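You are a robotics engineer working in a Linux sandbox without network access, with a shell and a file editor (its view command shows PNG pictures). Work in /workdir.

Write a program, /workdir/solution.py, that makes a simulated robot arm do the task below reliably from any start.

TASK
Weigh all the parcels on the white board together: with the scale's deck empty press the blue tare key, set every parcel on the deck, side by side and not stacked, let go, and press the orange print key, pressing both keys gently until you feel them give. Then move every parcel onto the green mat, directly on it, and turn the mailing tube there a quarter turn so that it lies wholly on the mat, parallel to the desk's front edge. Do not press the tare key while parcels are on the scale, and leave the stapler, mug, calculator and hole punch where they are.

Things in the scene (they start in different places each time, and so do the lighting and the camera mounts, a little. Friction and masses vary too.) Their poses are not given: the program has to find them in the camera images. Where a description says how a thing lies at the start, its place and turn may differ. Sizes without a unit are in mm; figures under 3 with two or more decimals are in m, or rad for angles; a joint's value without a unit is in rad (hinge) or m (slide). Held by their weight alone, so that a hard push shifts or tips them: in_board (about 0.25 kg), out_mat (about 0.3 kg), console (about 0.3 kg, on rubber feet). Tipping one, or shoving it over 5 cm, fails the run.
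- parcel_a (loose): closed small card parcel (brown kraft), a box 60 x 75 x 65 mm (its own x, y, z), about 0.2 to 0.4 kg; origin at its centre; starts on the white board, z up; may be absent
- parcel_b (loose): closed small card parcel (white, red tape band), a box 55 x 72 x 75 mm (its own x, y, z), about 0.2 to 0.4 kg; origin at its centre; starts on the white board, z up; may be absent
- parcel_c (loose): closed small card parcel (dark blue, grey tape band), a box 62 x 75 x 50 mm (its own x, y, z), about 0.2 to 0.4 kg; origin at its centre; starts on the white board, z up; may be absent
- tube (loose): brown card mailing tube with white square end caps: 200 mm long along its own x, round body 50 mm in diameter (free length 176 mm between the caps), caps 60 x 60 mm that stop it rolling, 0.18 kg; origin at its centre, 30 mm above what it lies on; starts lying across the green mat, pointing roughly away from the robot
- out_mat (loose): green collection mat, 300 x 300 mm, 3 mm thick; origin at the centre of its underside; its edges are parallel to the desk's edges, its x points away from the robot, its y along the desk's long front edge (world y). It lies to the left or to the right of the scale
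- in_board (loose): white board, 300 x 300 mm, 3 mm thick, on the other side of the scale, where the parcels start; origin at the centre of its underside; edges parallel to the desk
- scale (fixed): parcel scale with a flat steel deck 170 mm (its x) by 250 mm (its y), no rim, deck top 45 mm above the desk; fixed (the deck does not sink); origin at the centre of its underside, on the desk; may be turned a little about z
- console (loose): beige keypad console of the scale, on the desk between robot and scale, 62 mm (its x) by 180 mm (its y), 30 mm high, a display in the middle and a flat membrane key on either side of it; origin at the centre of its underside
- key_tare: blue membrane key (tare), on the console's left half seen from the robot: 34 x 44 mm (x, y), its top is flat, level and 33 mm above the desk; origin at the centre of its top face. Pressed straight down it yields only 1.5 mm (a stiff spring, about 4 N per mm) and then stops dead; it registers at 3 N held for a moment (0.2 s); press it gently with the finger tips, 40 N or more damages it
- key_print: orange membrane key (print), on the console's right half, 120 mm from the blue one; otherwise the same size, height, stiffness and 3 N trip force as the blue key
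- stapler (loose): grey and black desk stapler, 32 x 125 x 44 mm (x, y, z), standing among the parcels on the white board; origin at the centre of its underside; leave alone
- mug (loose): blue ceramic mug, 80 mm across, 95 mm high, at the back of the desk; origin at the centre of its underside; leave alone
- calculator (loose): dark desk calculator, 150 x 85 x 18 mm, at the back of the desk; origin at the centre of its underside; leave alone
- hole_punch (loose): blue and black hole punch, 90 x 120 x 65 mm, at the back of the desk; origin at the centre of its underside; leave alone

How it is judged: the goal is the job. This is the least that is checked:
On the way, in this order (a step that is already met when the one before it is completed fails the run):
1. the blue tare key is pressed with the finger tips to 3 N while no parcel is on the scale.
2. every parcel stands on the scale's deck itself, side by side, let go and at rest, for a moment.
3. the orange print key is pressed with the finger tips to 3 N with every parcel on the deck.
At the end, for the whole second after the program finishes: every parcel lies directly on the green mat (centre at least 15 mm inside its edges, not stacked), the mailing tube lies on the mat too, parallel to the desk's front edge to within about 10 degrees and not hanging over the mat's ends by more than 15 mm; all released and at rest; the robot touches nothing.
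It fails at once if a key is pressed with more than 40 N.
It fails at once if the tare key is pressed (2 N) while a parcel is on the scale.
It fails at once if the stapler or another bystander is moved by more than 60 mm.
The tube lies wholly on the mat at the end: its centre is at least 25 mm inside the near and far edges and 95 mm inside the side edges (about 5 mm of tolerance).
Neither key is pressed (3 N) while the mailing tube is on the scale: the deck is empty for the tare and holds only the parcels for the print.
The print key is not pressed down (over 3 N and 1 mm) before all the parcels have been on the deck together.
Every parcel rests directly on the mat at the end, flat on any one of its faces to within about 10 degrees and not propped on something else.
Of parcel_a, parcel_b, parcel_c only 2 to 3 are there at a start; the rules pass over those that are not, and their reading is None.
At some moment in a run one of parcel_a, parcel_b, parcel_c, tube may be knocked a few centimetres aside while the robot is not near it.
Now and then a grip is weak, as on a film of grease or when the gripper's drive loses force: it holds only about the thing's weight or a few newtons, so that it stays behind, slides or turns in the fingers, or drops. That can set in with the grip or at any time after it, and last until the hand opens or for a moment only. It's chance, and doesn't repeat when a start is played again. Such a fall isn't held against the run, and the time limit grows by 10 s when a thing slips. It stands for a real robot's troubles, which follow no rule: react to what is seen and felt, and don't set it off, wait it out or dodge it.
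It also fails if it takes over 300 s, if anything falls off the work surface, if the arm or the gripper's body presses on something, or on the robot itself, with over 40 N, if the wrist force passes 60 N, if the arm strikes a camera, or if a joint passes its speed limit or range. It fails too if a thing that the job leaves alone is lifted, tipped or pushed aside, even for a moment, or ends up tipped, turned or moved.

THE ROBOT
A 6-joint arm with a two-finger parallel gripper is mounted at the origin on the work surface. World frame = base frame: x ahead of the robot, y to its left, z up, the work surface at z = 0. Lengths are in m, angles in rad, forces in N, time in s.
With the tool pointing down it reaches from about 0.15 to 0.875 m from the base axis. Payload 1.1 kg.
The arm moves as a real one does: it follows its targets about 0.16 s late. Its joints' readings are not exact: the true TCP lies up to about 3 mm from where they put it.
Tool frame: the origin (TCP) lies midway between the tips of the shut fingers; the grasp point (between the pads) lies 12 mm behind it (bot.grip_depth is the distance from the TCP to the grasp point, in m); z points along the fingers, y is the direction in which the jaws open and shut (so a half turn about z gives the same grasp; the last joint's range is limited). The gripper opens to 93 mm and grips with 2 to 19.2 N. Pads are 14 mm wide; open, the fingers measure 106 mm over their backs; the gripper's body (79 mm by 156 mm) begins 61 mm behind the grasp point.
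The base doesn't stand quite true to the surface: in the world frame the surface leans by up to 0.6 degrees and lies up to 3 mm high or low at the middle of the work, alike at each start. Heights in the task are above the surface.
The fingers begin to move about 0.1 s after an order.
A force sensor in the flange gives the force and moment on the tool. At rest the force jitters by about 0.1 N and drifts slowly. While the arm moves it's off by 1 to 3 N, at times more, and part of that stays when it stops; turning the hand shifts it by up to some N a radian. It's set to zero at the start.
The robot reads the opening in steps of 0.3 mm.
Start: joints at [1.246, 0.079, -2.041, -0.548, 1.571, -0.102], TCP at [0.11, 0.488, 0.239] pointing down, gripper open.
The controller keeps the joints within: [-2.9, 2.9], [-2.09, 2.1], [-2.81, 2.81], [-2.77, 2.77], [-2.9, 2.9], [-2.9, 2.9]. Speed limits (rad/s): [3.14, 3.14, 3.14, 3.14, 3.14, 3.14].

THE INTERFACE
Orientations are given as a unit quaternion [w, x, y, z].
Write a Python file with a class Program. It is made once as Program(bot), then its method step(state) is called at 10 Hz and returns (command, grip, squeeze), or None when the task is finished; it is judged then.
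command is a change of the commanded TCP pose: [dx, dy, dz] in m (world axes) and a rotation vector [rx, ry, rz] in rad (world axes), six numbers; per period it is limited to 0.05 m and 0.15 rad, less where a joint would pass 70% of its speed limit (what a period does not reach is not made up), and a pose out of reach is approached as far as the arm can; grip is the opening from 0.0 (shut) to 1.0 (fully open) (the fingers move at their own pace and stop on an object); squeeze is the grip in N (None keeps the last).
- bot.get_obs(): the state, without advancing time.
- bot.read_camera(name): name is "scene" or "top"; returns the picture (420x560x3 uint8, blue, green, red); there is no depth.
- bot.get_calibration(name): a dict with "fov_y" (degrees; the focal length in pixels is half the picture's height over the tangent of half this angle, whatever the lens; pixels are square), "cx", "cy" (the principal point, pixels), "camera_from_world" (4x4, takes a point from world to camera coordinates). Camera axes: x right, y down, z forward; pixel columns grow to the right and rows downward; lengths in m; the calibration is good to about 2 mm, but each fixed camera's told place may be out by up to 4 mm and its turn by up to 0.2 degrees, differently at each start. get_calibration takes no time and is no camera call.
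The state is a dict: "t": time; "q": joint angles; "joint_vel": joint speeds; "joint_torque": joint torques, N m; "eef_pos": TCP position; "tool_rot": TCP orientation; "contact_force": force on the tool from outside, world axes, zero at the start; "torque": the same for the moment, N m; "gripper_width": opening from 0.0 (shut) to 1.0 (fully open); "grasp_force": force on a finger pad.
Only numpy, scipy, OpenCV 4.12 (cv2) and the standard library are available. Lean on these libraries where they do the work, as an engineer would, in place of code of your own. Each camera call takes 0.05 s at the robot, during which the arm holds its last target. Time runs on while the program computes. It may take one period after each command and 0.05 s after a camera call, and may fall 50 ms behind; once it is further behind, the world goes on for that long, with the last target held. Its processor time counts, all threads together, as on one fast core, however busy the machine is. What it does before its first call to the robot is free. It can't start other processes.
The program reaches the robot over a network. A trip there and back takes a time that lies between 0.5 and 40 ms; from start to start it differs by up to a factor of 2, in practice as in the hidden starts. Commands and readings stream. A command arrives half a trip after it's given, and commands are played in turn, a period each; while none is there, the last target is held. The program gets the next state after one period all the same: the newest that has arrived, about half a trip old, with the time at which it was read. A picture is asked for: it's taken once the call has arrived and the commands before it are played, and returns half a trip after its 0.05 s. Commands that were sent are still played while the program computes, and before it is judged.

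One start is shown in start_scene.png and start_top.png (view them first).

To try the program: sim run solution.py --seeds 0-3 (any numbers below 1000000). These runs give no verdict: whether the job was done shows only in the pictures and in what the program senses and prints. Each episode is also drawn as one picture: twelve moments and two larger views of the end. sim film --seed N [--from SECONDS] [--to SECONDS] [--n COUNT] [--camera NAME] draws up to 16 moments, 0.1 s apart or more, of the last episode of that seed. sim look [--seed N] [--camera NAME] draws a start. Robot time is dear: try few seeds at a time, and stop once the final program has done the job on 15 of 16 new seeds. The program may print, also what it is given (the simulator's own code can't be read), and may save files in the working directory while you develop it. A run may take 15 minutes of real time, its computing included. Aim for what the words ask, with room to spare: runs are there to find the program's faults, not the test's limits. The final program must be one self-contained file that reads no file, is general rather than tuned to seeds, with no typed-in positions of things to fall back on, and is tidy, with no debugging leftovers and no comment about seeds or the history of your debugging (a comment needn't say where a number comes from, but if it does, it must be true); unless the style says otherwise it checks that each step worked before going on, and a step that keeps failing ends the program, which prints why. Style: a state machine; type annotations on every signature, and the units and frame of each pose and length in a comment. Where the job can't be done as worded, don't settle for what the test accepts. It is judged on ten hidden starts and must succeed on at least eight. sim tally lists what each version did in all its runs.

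```bash
cd /workdir; ls -la; sim --help; nproc; python3 -V
```

View /workdir/start_scene.png

View /workdir/start_top.png

```text
total 652
drwxr-xr-x  3 agent agent   4096 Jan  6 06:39 .
drwxr-xr-x 23 root  root    4096 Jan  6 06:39 ..
drwxr-xr-x  2 agent agent   4096 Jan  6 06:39 pics
-rw-r--r--  1 agent agent 324433 Jan  1  1970 start_scene.png
-rw-r--r--  1 agent agent 325807 Jan  1  1970 start_top.png
usage: sim [-h] {run,look,film,tally} ...

positional arguments:
  {run,look,film,tally}

options:
  -h, --help            show this help message and exit
4
Python 3.13.15
```

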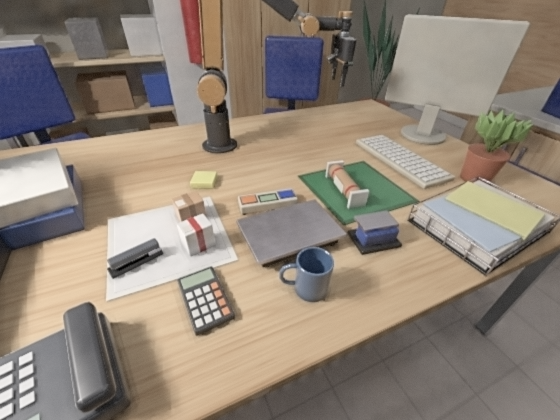

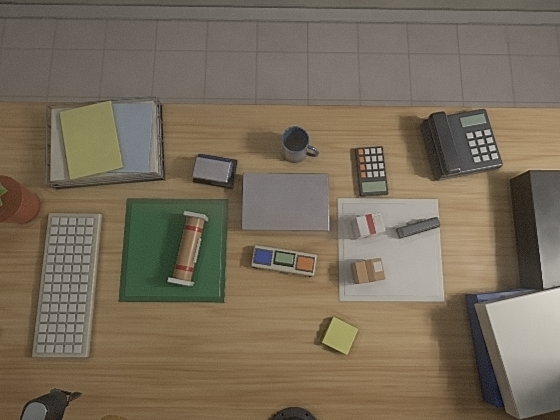

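```bash
cd /workdir; for c in run look film tally; do sim $c --help; done; ls pics; python3 -c "import scipy,cv2,numpy;print(scipy.__version__,cv2.__version__,numpy.__version__)"; pip list 2>/dev/null
```

```text
usage: sim run [-h] [--seeds SEEDS] [--film] program

positional arguments:
  program

options:
  -h, --help     show this help message and exit
  --seeds SEEDS
  --film
usage: sim look [-h] [--seed SEED] [--camera CAMERA]

options:
  -h, --help       show this help message and exit
  --seed SEED
  --camera CAMERA
usage: sim film [-h] [--seed SEED] [--from START] [--to STOP] [--n N]
                [--camera CAMERA]

options:
  -h, --help       show this help message and exit
  --seed SEED
  --from START
  --to STOP
  --n N
  --camera CAMERA
usage: sim tally [-h] [program]

positional arguments:
  program

options:
  -h, --help  show this help message and exit
1.16.1 4.12.0 2.3.5
```

```bash
cd /workdir; mkdir -p data; cat > cap.py <<'E'
import numpy as np, cv2, pickle, time, os
class Program:
    def __init__(s,bot):
        s.bot=bot
    def step(s,st):
        b=s.bot
        d={n:(b.read_camera(n),b.get_calibration(n)) for n in('top','scene')}
        d['top2']=b.read_camera('top')
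        d['st']=st
        i=len(os.listdir('data'))
        pickle.dump(d,open(f'data/s{time.time():.3f}.pkl','wb'))
        print(st,d['top'][1],d['scene'][1],b.grip_depth,[x for x in dir(b) if x[0]!='_'])
        return None
E
time sim run cap.py --seeds 0-1; ls data pics; sim look --seed 2; sim look --seed 3 --camera top
```

```text
seed 0: ran (1.5 s)
  peaks (forces smoothed over 0.04 s; joint_speed as a share of its limit): {'wrist_N': 0.02, 'joint_speed': 0.0}
  printed:
    {'t': 0.0, 'q': array([ 1.24568269,  0.07888698, -2.04166712, -0.54762281,  1.57080459,
           -0.10234054]), 'joint_vel': array([ 0.00060749, -0.00437732, -0.00076018, -0.00198903, -0.00105748,
           -0.00013663]), 'joint_torque': array([ 2.47539731e-02, -1.24251549e+01,  8.48946530e+00, -1.65823253e+00,
           -5.37404042e-03,  1.34187715e-03]), 'eef_pos': array([0.11026746, 0.48705284, 0.23777037]), 'tool_rot': array([ 5.74072346e-04,  7.81323764e-01,  6.24125017e-01, -8.99987225e-04]), 'contact_force': array([0., 0., 0.]), 'torque': array([-3.57479820e-05, -5.02985528e-04,  3.04261177e-04]), 'grasp_force': 0.0, 'gripper_width': 1.0011168384879725} {'fov_y': 54.795875663466724, 'cx': 281.724057258117, 'cy': 212.66794221310371, 'camera_from_world': array([[-2.32490332e-02, -9.99714040e-01, -5.59657225e-03,
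             3.51401309e-02],
           [-9.74944256e-01,  2.39110896e-02, -2.21160481e-01,
             6.16562114e-01],
           [ 2.21231058e-01,  3.14578612e-04, -9.75221370e-01,
             1.05710839e+00],
           [ 0.00000000e+00,  0.00000000e+00,  0.00000000e+00,
             1.00000000e+00]])} {'fov_y': 73.01616348322757, 'cx': 280.64559838280724, 'cy': 212.77576377349686, 'camera_from_world': array([[ 0.43994885,  0.89799262,  0.00736657, -0.30000351],
           [ 0.6121316 , -0.29387619, -0.73411967, -0.32941812],
           [-0.65706919,  0.32748441, -0.67898015,  1.20067181],
           [ 0.        ,  0.        ,  0.        ,  1.        ]])} 0.0115 ['PlanningError', 'get_calibration', 'get_obs', 'grip_depth', 'read_camera']
seed 1: ran (1.51 s)
  peaks (forces smoothed over 0.04 s; joint_speed as a share of its limit): {'wrist_N': 0.02, 'joint_speed': 0.0}
  printed:
    {'t': 0.0, 'q': array([ 1.24570164,  0.07890435, -2.04169354, -0.54764167,  1.57080995,
           -0.10229043]), 'joint_vel': array([-0.00034887, -0.00370315, -0.00055621, -0.001471  ,  0.00160379,
            0.00107009]), 'joint_torque': array([ 2.55156836e-02, -1.24297610e+01,  8.49120379e+00, -1.65771089e+00,
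           -1.49253307e-03,  3.20785963e-03]), 'eef_pos': array([0.11025506, 0.4870489 , 0.23775223]), 'tool_rot': array([ 5.78596677e-04,  7.81333482e-01,  6.24112829e-01, -9.11897393e-04]), 'contact_force': array([0., 0., 0.]), 'torque': array([0.00582989, 0.00388637, 0.00219677]), 'grasp_force': 0.0, 'gripper_width': 1.0011168384879725} {'fov_y': 54.795875663466724, 'cx': 281.724057258117, 'cy': 212.66794221310371, 'camera_from_world': array([[-0.03917149, -0.99916029, -0.01201248,  0.05789334],
           [-0.97271456,  0.04088035, -0.22837508,  0.61392093],
           [ 0.22867438,  0.00273893, -0.97349911,  1.07777673],
           [ 0.        ,  0.        ,  0.        ,  1.        ]])} {'fov_y': 73.01616348322757, 'cx': 280.64559838280724, 'cy': 212.77576377349686, 'camera_from_world': array([[ 0.477965  ,  0.87830493,  0.0113981 , -0.33067859],
           [ 0.56930303, -0.29987517, -0.76548608, -0.30027945],
           [-0.66891219,  0.37236452, -0.64335149,  1.18935256],
           [ 0.        ,  0.        ,  0.        ,  1.        ]])} 0.0115 ['PlanningError', 'get_calibration', 'get_obs', 'grip_depth', 'read_camera']
2 run
data:
s1799217583.694.pkl
s1799217583.967.pkl

pics:
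picture: /workdir/pics/look_1.png
picture: /workdir/pics/look_2.png

real	0m2.894s
user	0m0.028s
sys	0m0.003s
```

```bash
cd /workdir; sim run cap.py --seeds 2-15 | grep -c ran; ls -R run* pics| head -40; cat > mont.py <<'E'
import pickle,glob,cv2,numpy as np
fs=sorted(glob.glob('data/*.pkl'))
D=[pickle.load(open(f,'rb')) for f in fs]
for n in('top','scene'):
  for k in range(2):
    ims=[d[n][0] for d in D[8*k:8*k+8]]+[np.zeros((420,560,3),np.uint8)]
    cv2.imwrite(f'm_{n}{k}.png',np.vstack([np.hstack(ims[i*3:i*3+3]) for i in range(3)]))
for d in D:
  for n in('top','scene'):
    T=d[n][1]['camera_from_world'];print(n,np.round(-T[:3,:3].T@T[:3,3],3),end=' ')
  print(np.std(d['top2'].astype(float)-d['top'][0]))
E
python3 mont.py
```

View /workdir/m_top0.png

View /workdir/m_top1.png

View /workdir/m_scene0.png

```text
14
pics:
look_1.png
look_2.png
top [0.353 0.03  1.19 ] scene [ 1.125 -0.242  0.539] 3.3188791630566206
top [0.368 0.02  1.167] scene [ 1.123 -0.221  0.576] 3.326530454860238
top [0.363 0.048 1.193] scene [ 1.143 -0.216  0.563] 3.376099157481645
top [0.376 0.031 1.195] scene [ 1.141 -0.232  0.564] 3.3946504862134312
top [0.362 0.042 1.182] scene [ 1.128 -0.234  0.562] 3.346788911415492
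top [0.354 0.017 1.194] scene [ 1.139 -0.206  0.563] 3.427291206141636
top [0.39  0.016 1.182] scene [ 1.124 -0.228  0.568] 3.437642601799688
top [0.35  0.021 1.174] scene [ 1.117 -0.239  0.538] 3.4469023365561853
top [0.384 0.04  1.184] scene [ 1.155 -0.222  0.538] 3.482359274314266
top [0.361 0.029 1.194] scene [ 1.131 -0.215  0.549] 3.3449455834263007
top [0.389 0.022 1.2  ] scene [ 1.126 -0.217  0.56 ] 3.336764866910588
top [0.373 0.037 1.183] scene [ 1.129 -0.216  0.573] 3.4561765383165315
top [0.386 0.027 1.195] scene [ 1.148 -0.221  0.566] 3.3668981063527443
top [0.36  0.022 1.2  ] scene [ 1.118 -0.205  0.562] 3.3862185223234413
top [0.383 0.028 1.187] scene [ 1.142 -0.232  0.556] 3.3896875006078795
top [0.358 0.035 1.194] scene [ 1.125 -0.246  0.549] 3.3478451882483657
ls: cannot access 'run*': No such file or directory
```

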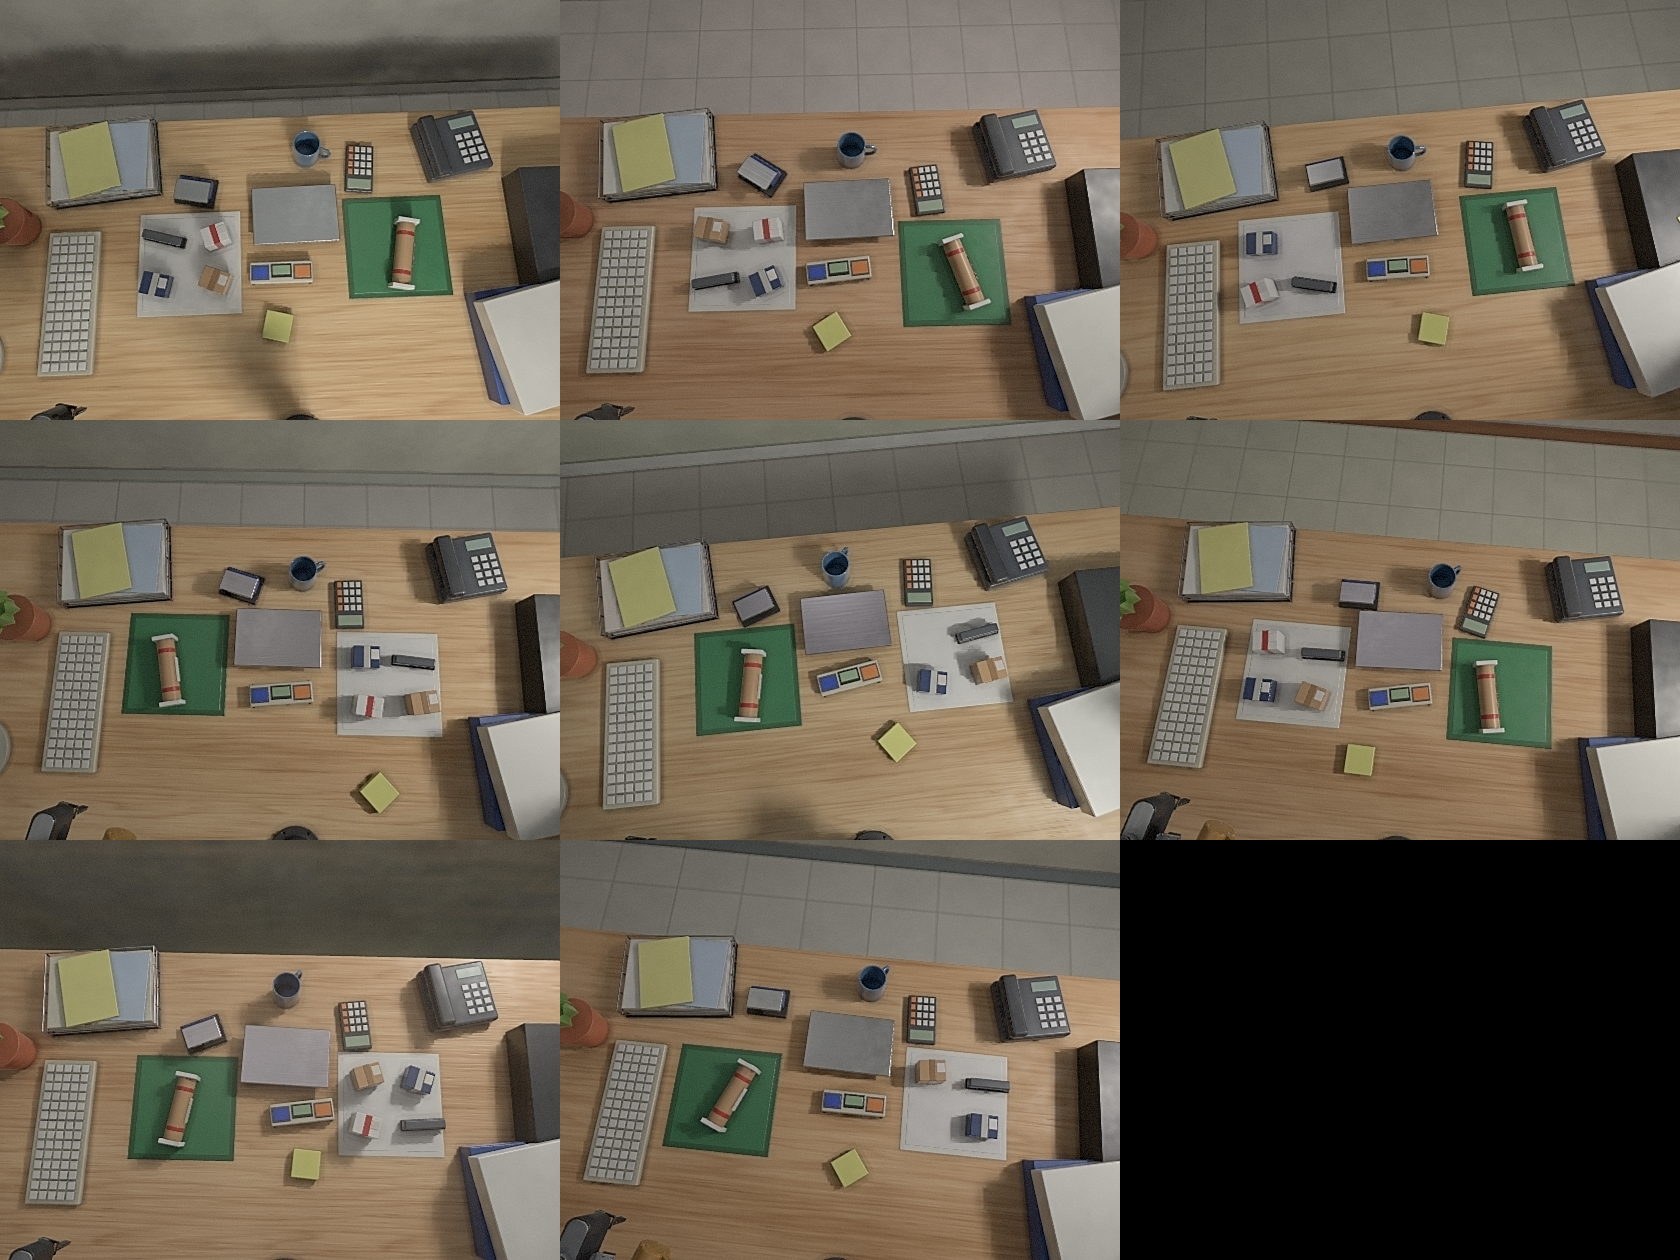

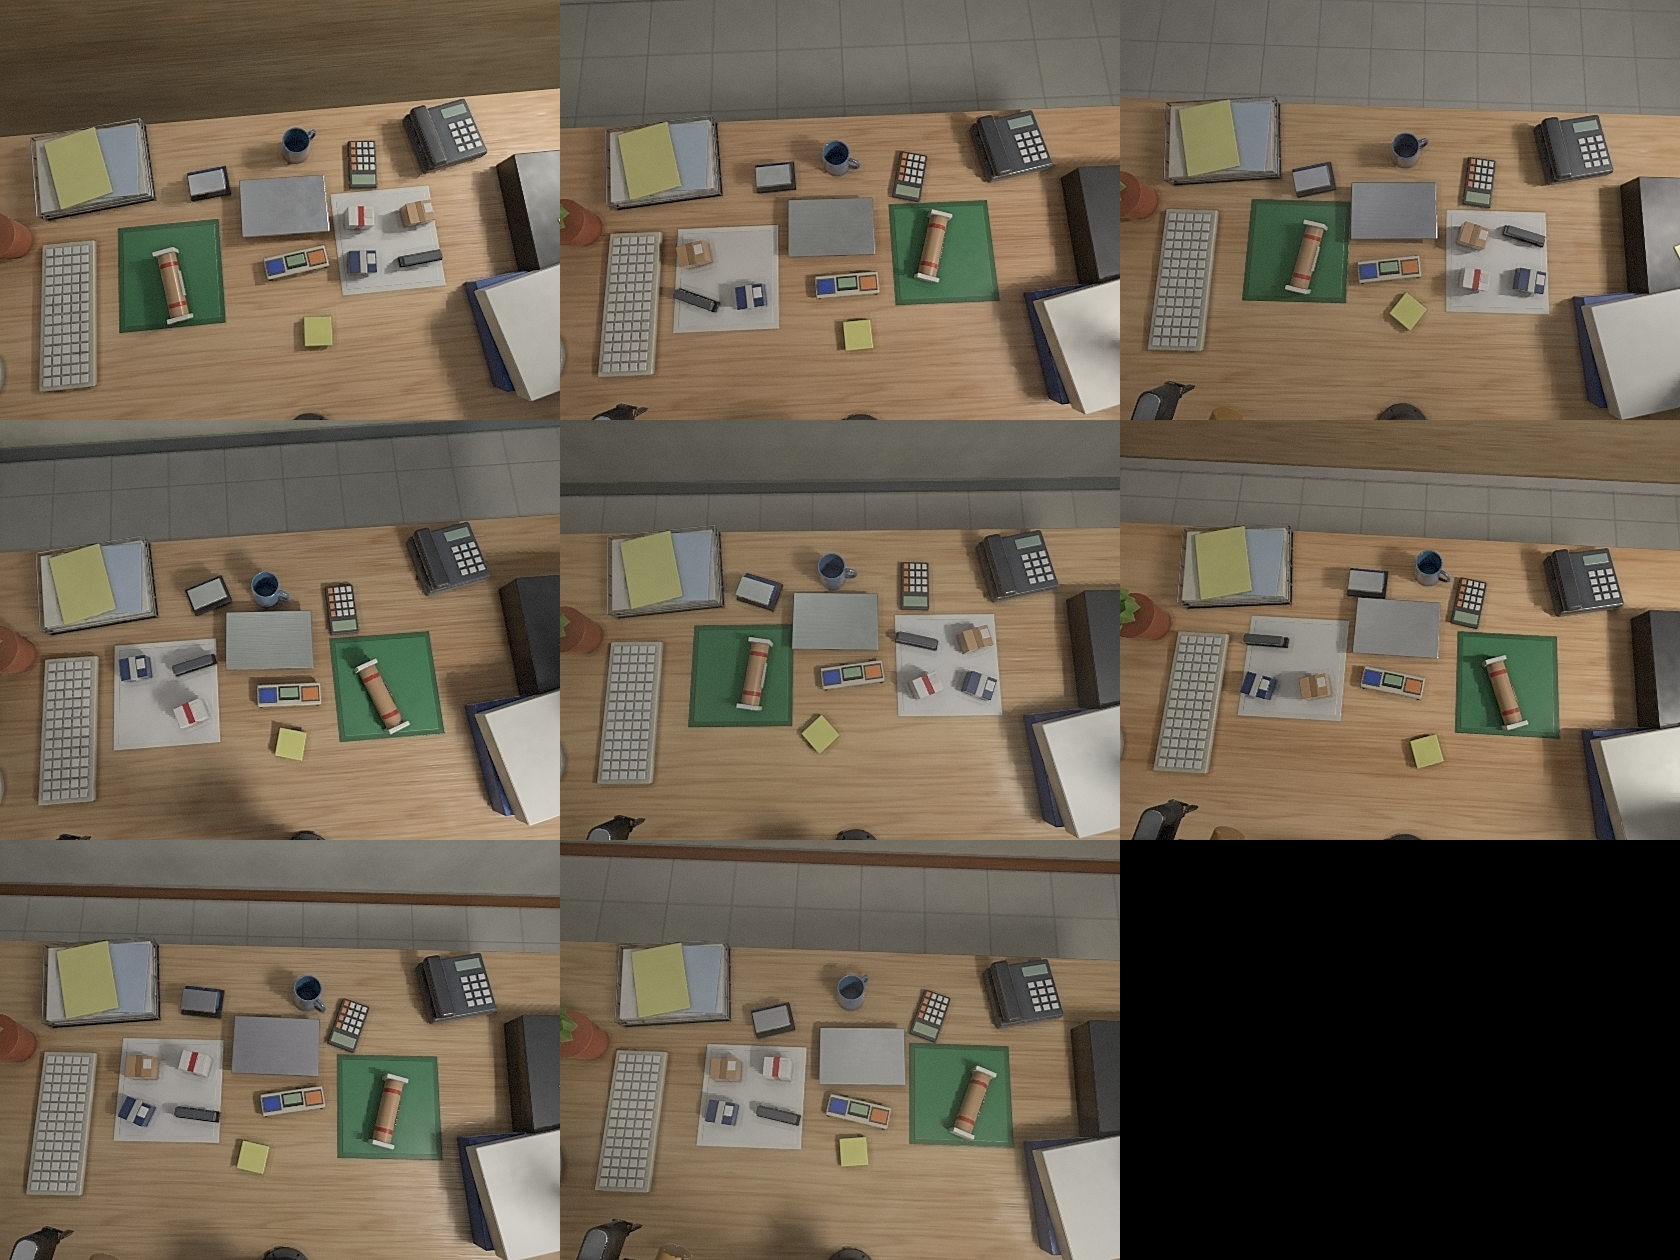

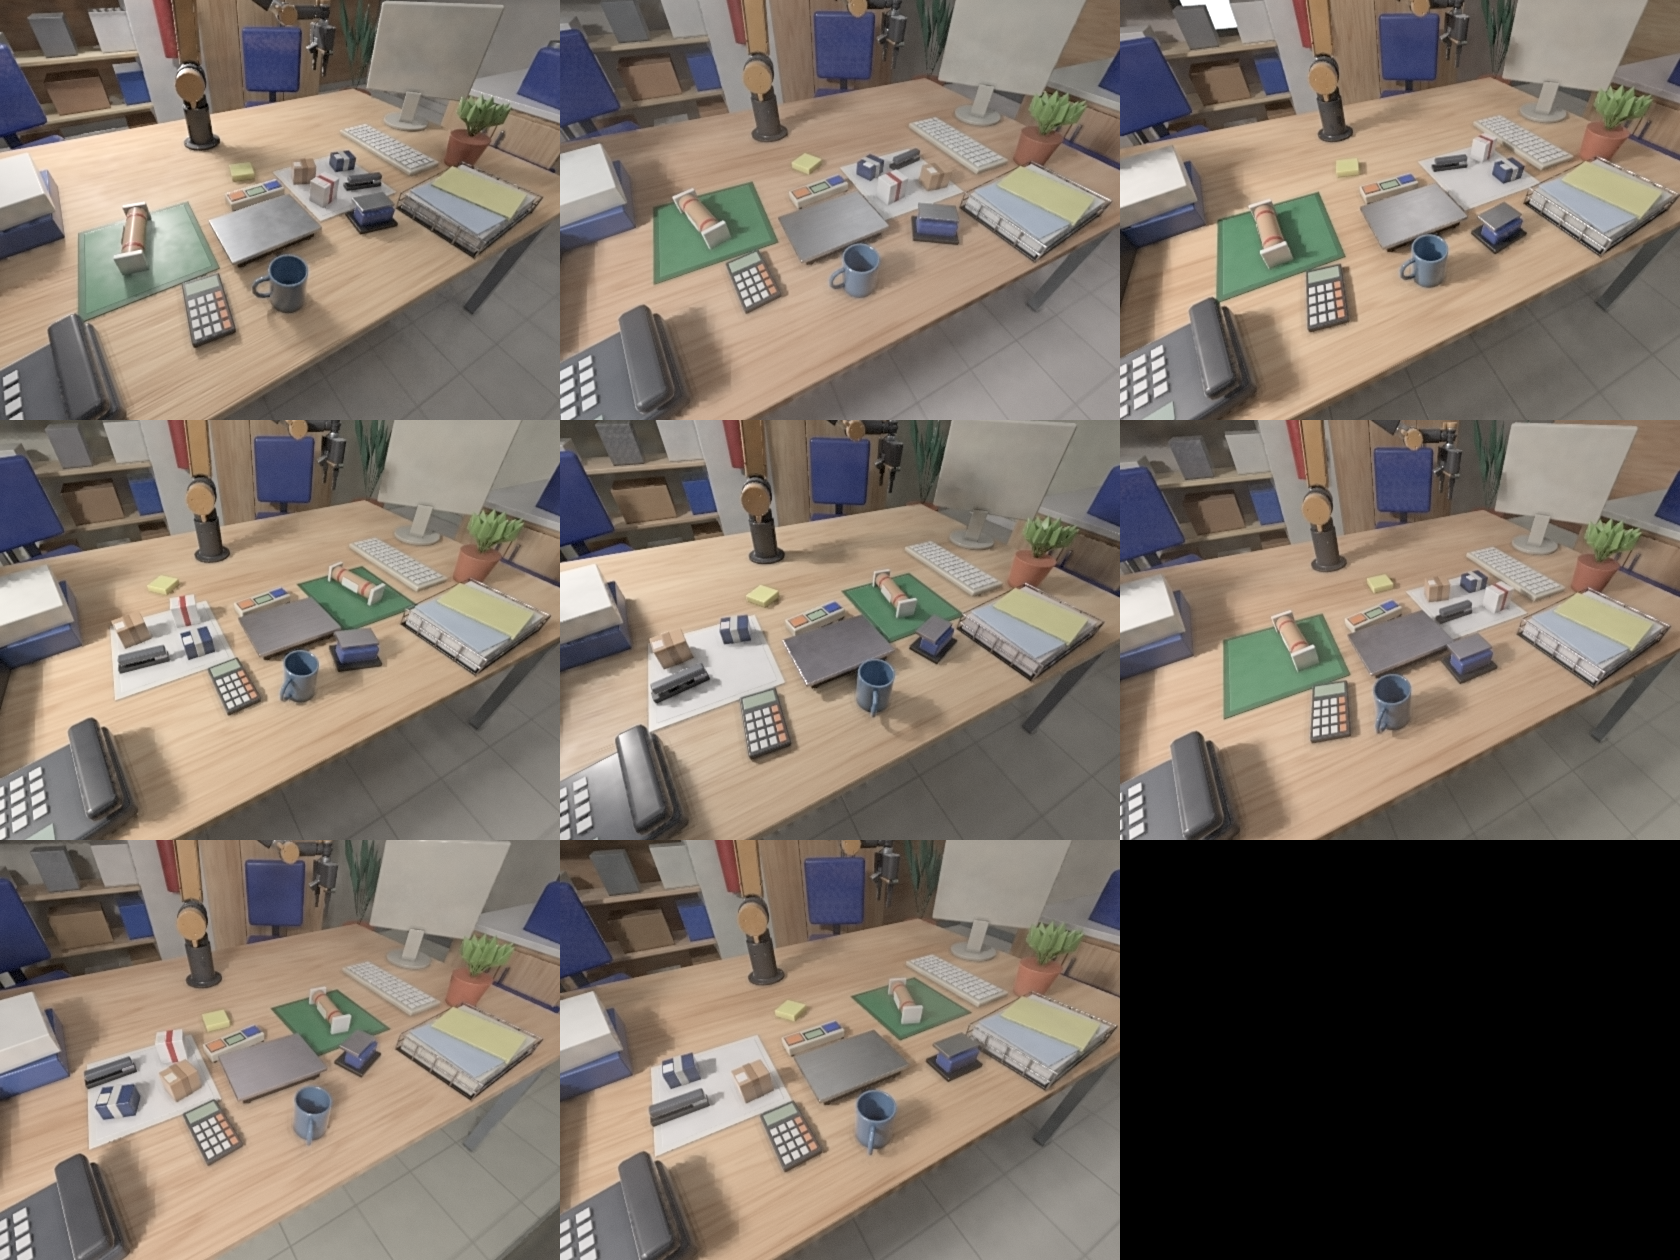

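```bash
cd /workdir; cat > util.py <<'E'
import pickle,glob,cv2,numpy as np
def load(): return [pickle.load(open(f,'rb')) for f in sorted(glob.glob('data/*.pkl'))]
def proj(c,P):
    T=c['camera_from_world'];f=210/np.tan(np.radians(c['fov_y'])/2)
    p=P@T[:3,:3].T+T[:3,3]
    return p[...,:2]/p[...,2:]*f+[c['cx'],c['cy']]
def rect(im,c,z,x0=.15,x1=.9,y0=-.6,y1=.6,r=.001):
    X,Y=np.meshgrid(np.arange(x1,x0,-r),np.arange(y1,y0,-r),indexing='ij')
    uv=proj(c,np.stack([X,Y,X*0+z],-1)).astype(np.float32)
    return cv2.remap(im,uv[...,0],uv[...,1],cv2.INTER_CUBIC)
E
cat > v.py <<'E'
from util import *
D=load()
cv2.imwrite('a.png',np.vstack([np.hstack([rect(*D[i][n],0.003,r=.0014) for n in('top','scene')]) for i in (0,3)]))
o=[]
for i,(u,v),(u2,v2) in((0,(130,200),(265,130)),(3,(325,200),(100,160)),(6,(330,205),(70,170))):
    o.append(np.hstack([cv2.resize(D[i]['top'][0][v:v+125,u:u+125],None,fx=5,fy=5,interpolation=cv2.INTER_CUBIC),cv2.resize(D[i]['scene'][0][v2:v2+125,u2:u2+150],None,fx=5,fy=5,interpolation=cv2.INTER_CUBIC)]))
cv2.imwrite('b.png',np.vstack(o))
E
python3 v.py
```

View /workdir/a.png

View /workdir/b.png

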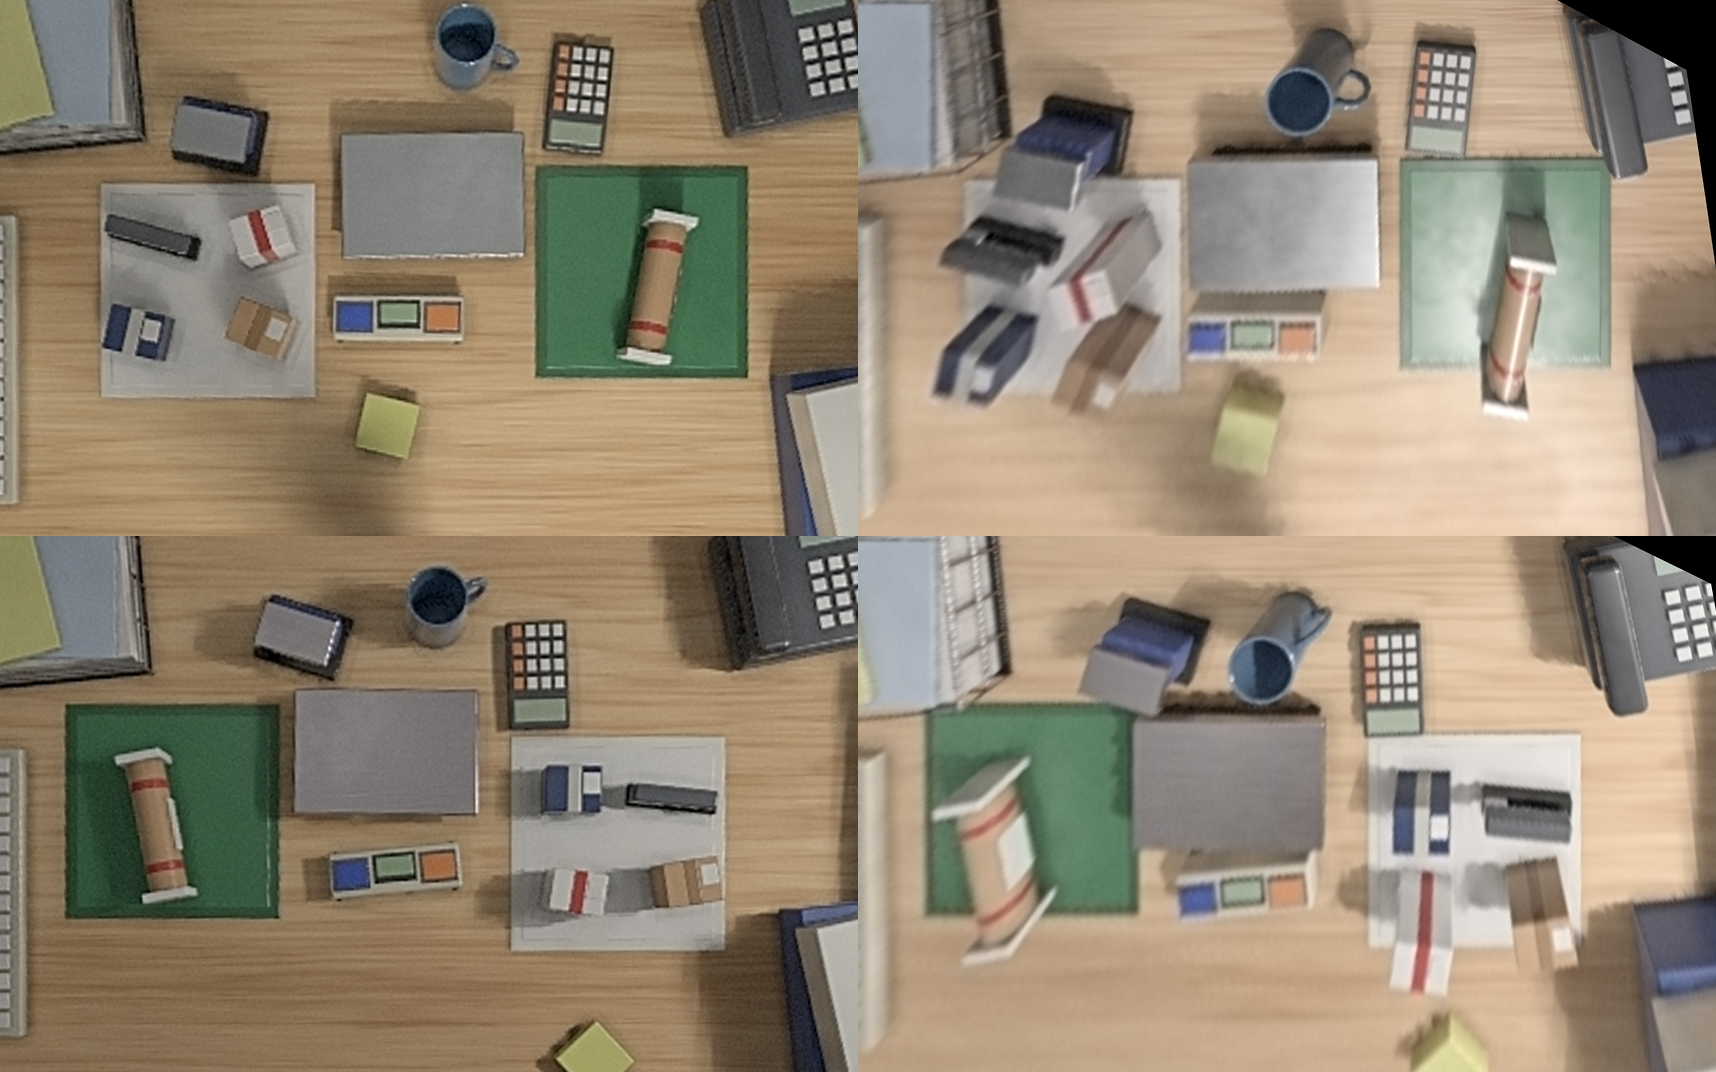

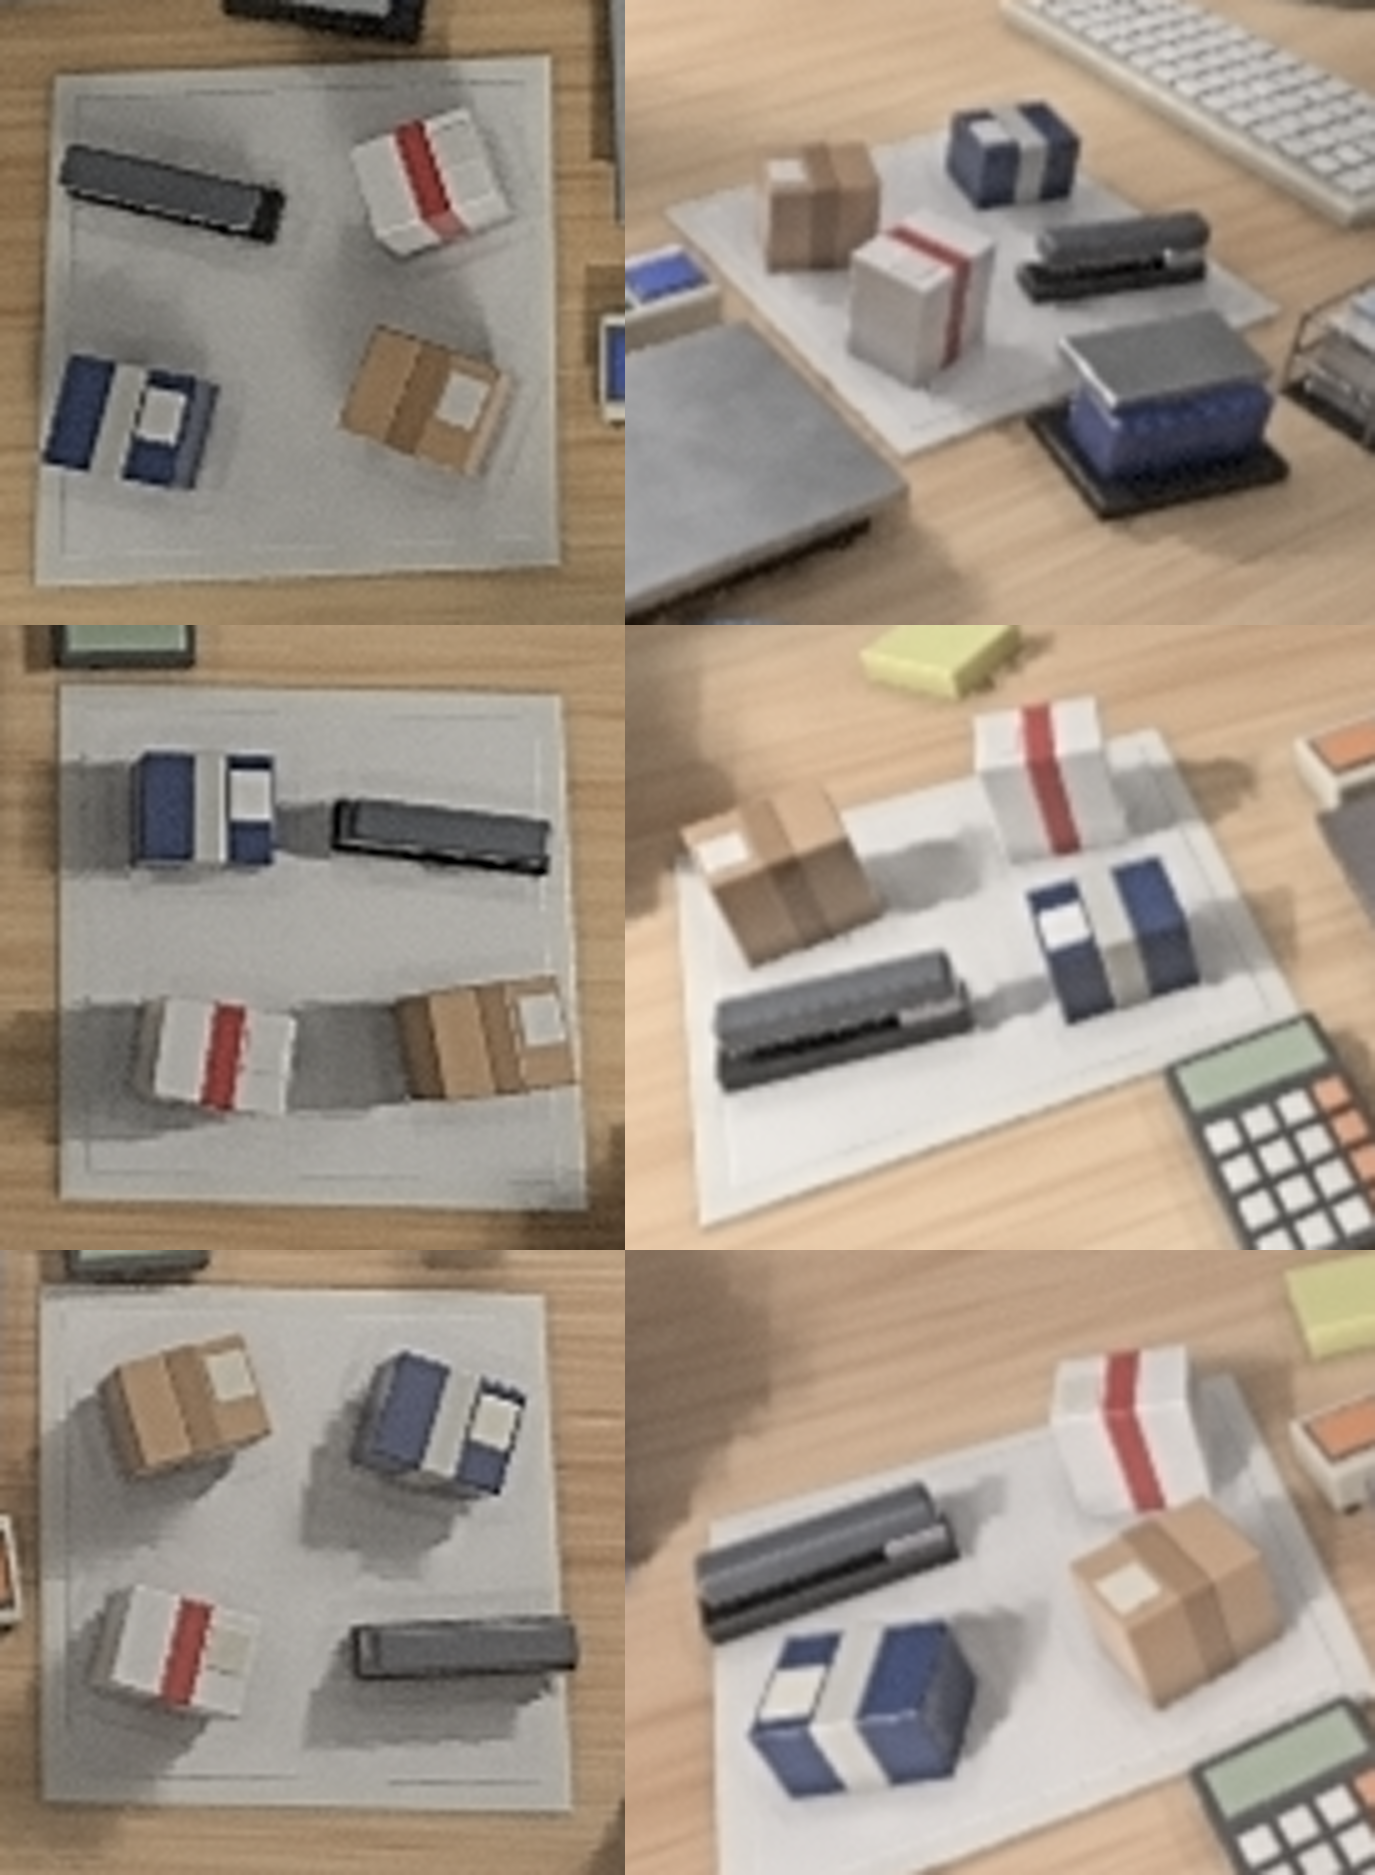

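```bash
cd /workdir; cat > v.py <<'E'
from util import *
D=load()
def back(c,u,v,z):
    T=c['camera_from_world'];f=210/np.tan(np.radians(c['fov_y'])/2)
    o=-T[:3,:3].T@T[:3,3];d=T[:3,:3].T@[(u-c['cx'])/f,(v-c['cy'])/f,1]
    return o+d*(z-o[2])/d[2]
o=[]
for i,u,v,z,h in((0,214,280,.068,.06),(3,423,703-420,.068,.06),(3,370,706-420,.078,.06),(3,366,657-420,.053,.06),(0,404,253,.05,.12),(3,168,250,.05,.12),(3,282,273,.033,.12),(3,413,242,.04,.12)):
    im,c=D[i]['top'];im=(im/2+D[i]['top2']/2).astype(np.uint8)
    p=back(c,u,v,z)
    r=rect(im,c,z,p[0]-h,p[0]+h,p[1]-h,p[1]+h,h/200)[:400,:400].copy()
    for k in range(0,400,int(round(.01/(h/200))) if h<.1 else 33): r[k,:8]=0;r[:8,k]=0
    o.append(r)
cv2.imwrite('a.png',np.vstack([np.hstack(o[:4]),np.hstack(o[4:])]))
cv2.imwrite('b.png',cv2.resize(D[3]['scene'][0][:130,250:400],None,fx=6,fy=6,interpolation=cv2.INTER_CUBIC))
# mat geometry, edge by edge
for d in D:
  for n in ('top','scene'):
    r=rect(*d[n],.003).astype(float);g=(r[...,1]-r[...,2])/(r[...,1]+10)>.05
    k,l,s,ce=cv2.connectedComponentsWithStats(cv2.morphologyEx(g.astype(np.uint8),cv2.MORPH_OPEN,np.ones((5,5))))
    j=1+np.argmax(s[1:,4]);(cy,cx),(w,h),a=cv2.minAreaRect(cv2.findNonZero((l==j).astype(np.uint8)))
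    print(n,'%.3f %.3f  %.0f %.0f %.1f'%(.9-cx/1e3,.6-cy/1e3,w,h,a),end=' | ')
  print()
E
python3 v.py
```

View /workdir/a.png

View /workdir/b.png

```text
top 0.520 -0.298  295 294 90.0 | scene 0.537 -0.307  279 290 89.6 | 
top 0.454 -0.291  295 296 0.0 | scene 0.454 -0.295  304 295 90.0 | 
top 0.521 -0.306  296 296 0.0 | scene 0.526 -0.305  297 293 90.0 | 
top 0.515 0.358  296 297 90.0 | scene 0.520 0.356  294 292 89.4 | 
top 0.519 0.314  298 299 0.3 | scene 0.522 0.308  299 295 0.0 | 
top 0.484 -0.262  295 296 0.2 | scene 0.493 -0.263  295 298 0.4 | 
top 0.471 0.298  296 295 90.0 | scene 0.478 0.298  287 290 89.6 | 
top 0.459 0.371  296 297 90.0 | scene 0.465 0.372  290 289 0.5 | 
top 0.483 0.352  296 296 0.0 | scene 0.497 0.345  289 289 90.0 | 
top 0.512 -0.264  296 295 90.0 | scene 0.514 -0.264  298 292 90.0 | 
top 0.492 0.319  295 297 90.0 | scene 0.497 0.322  288 292 90.0 | 
top 0.453 -0.265  296 295 90.0 | scene 0.470 -0.265  289 285 90.0 | 
top 0.504 0.328  297 296 90.0 | scene 0.507 0.323  298 294 90.0 | 
top 0.495 -0.275  295 295 90.0 | scene 0.507 -0.276  292 298 -0.0 | 
top 0.461 -0.289  297 296 90.0 | scene 0.471 -0.291  293 292 90.0 | 
top 0.508 -0.305  295 295 90.0 | scene 0.517 -0.307  298 291 90.0 |
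```

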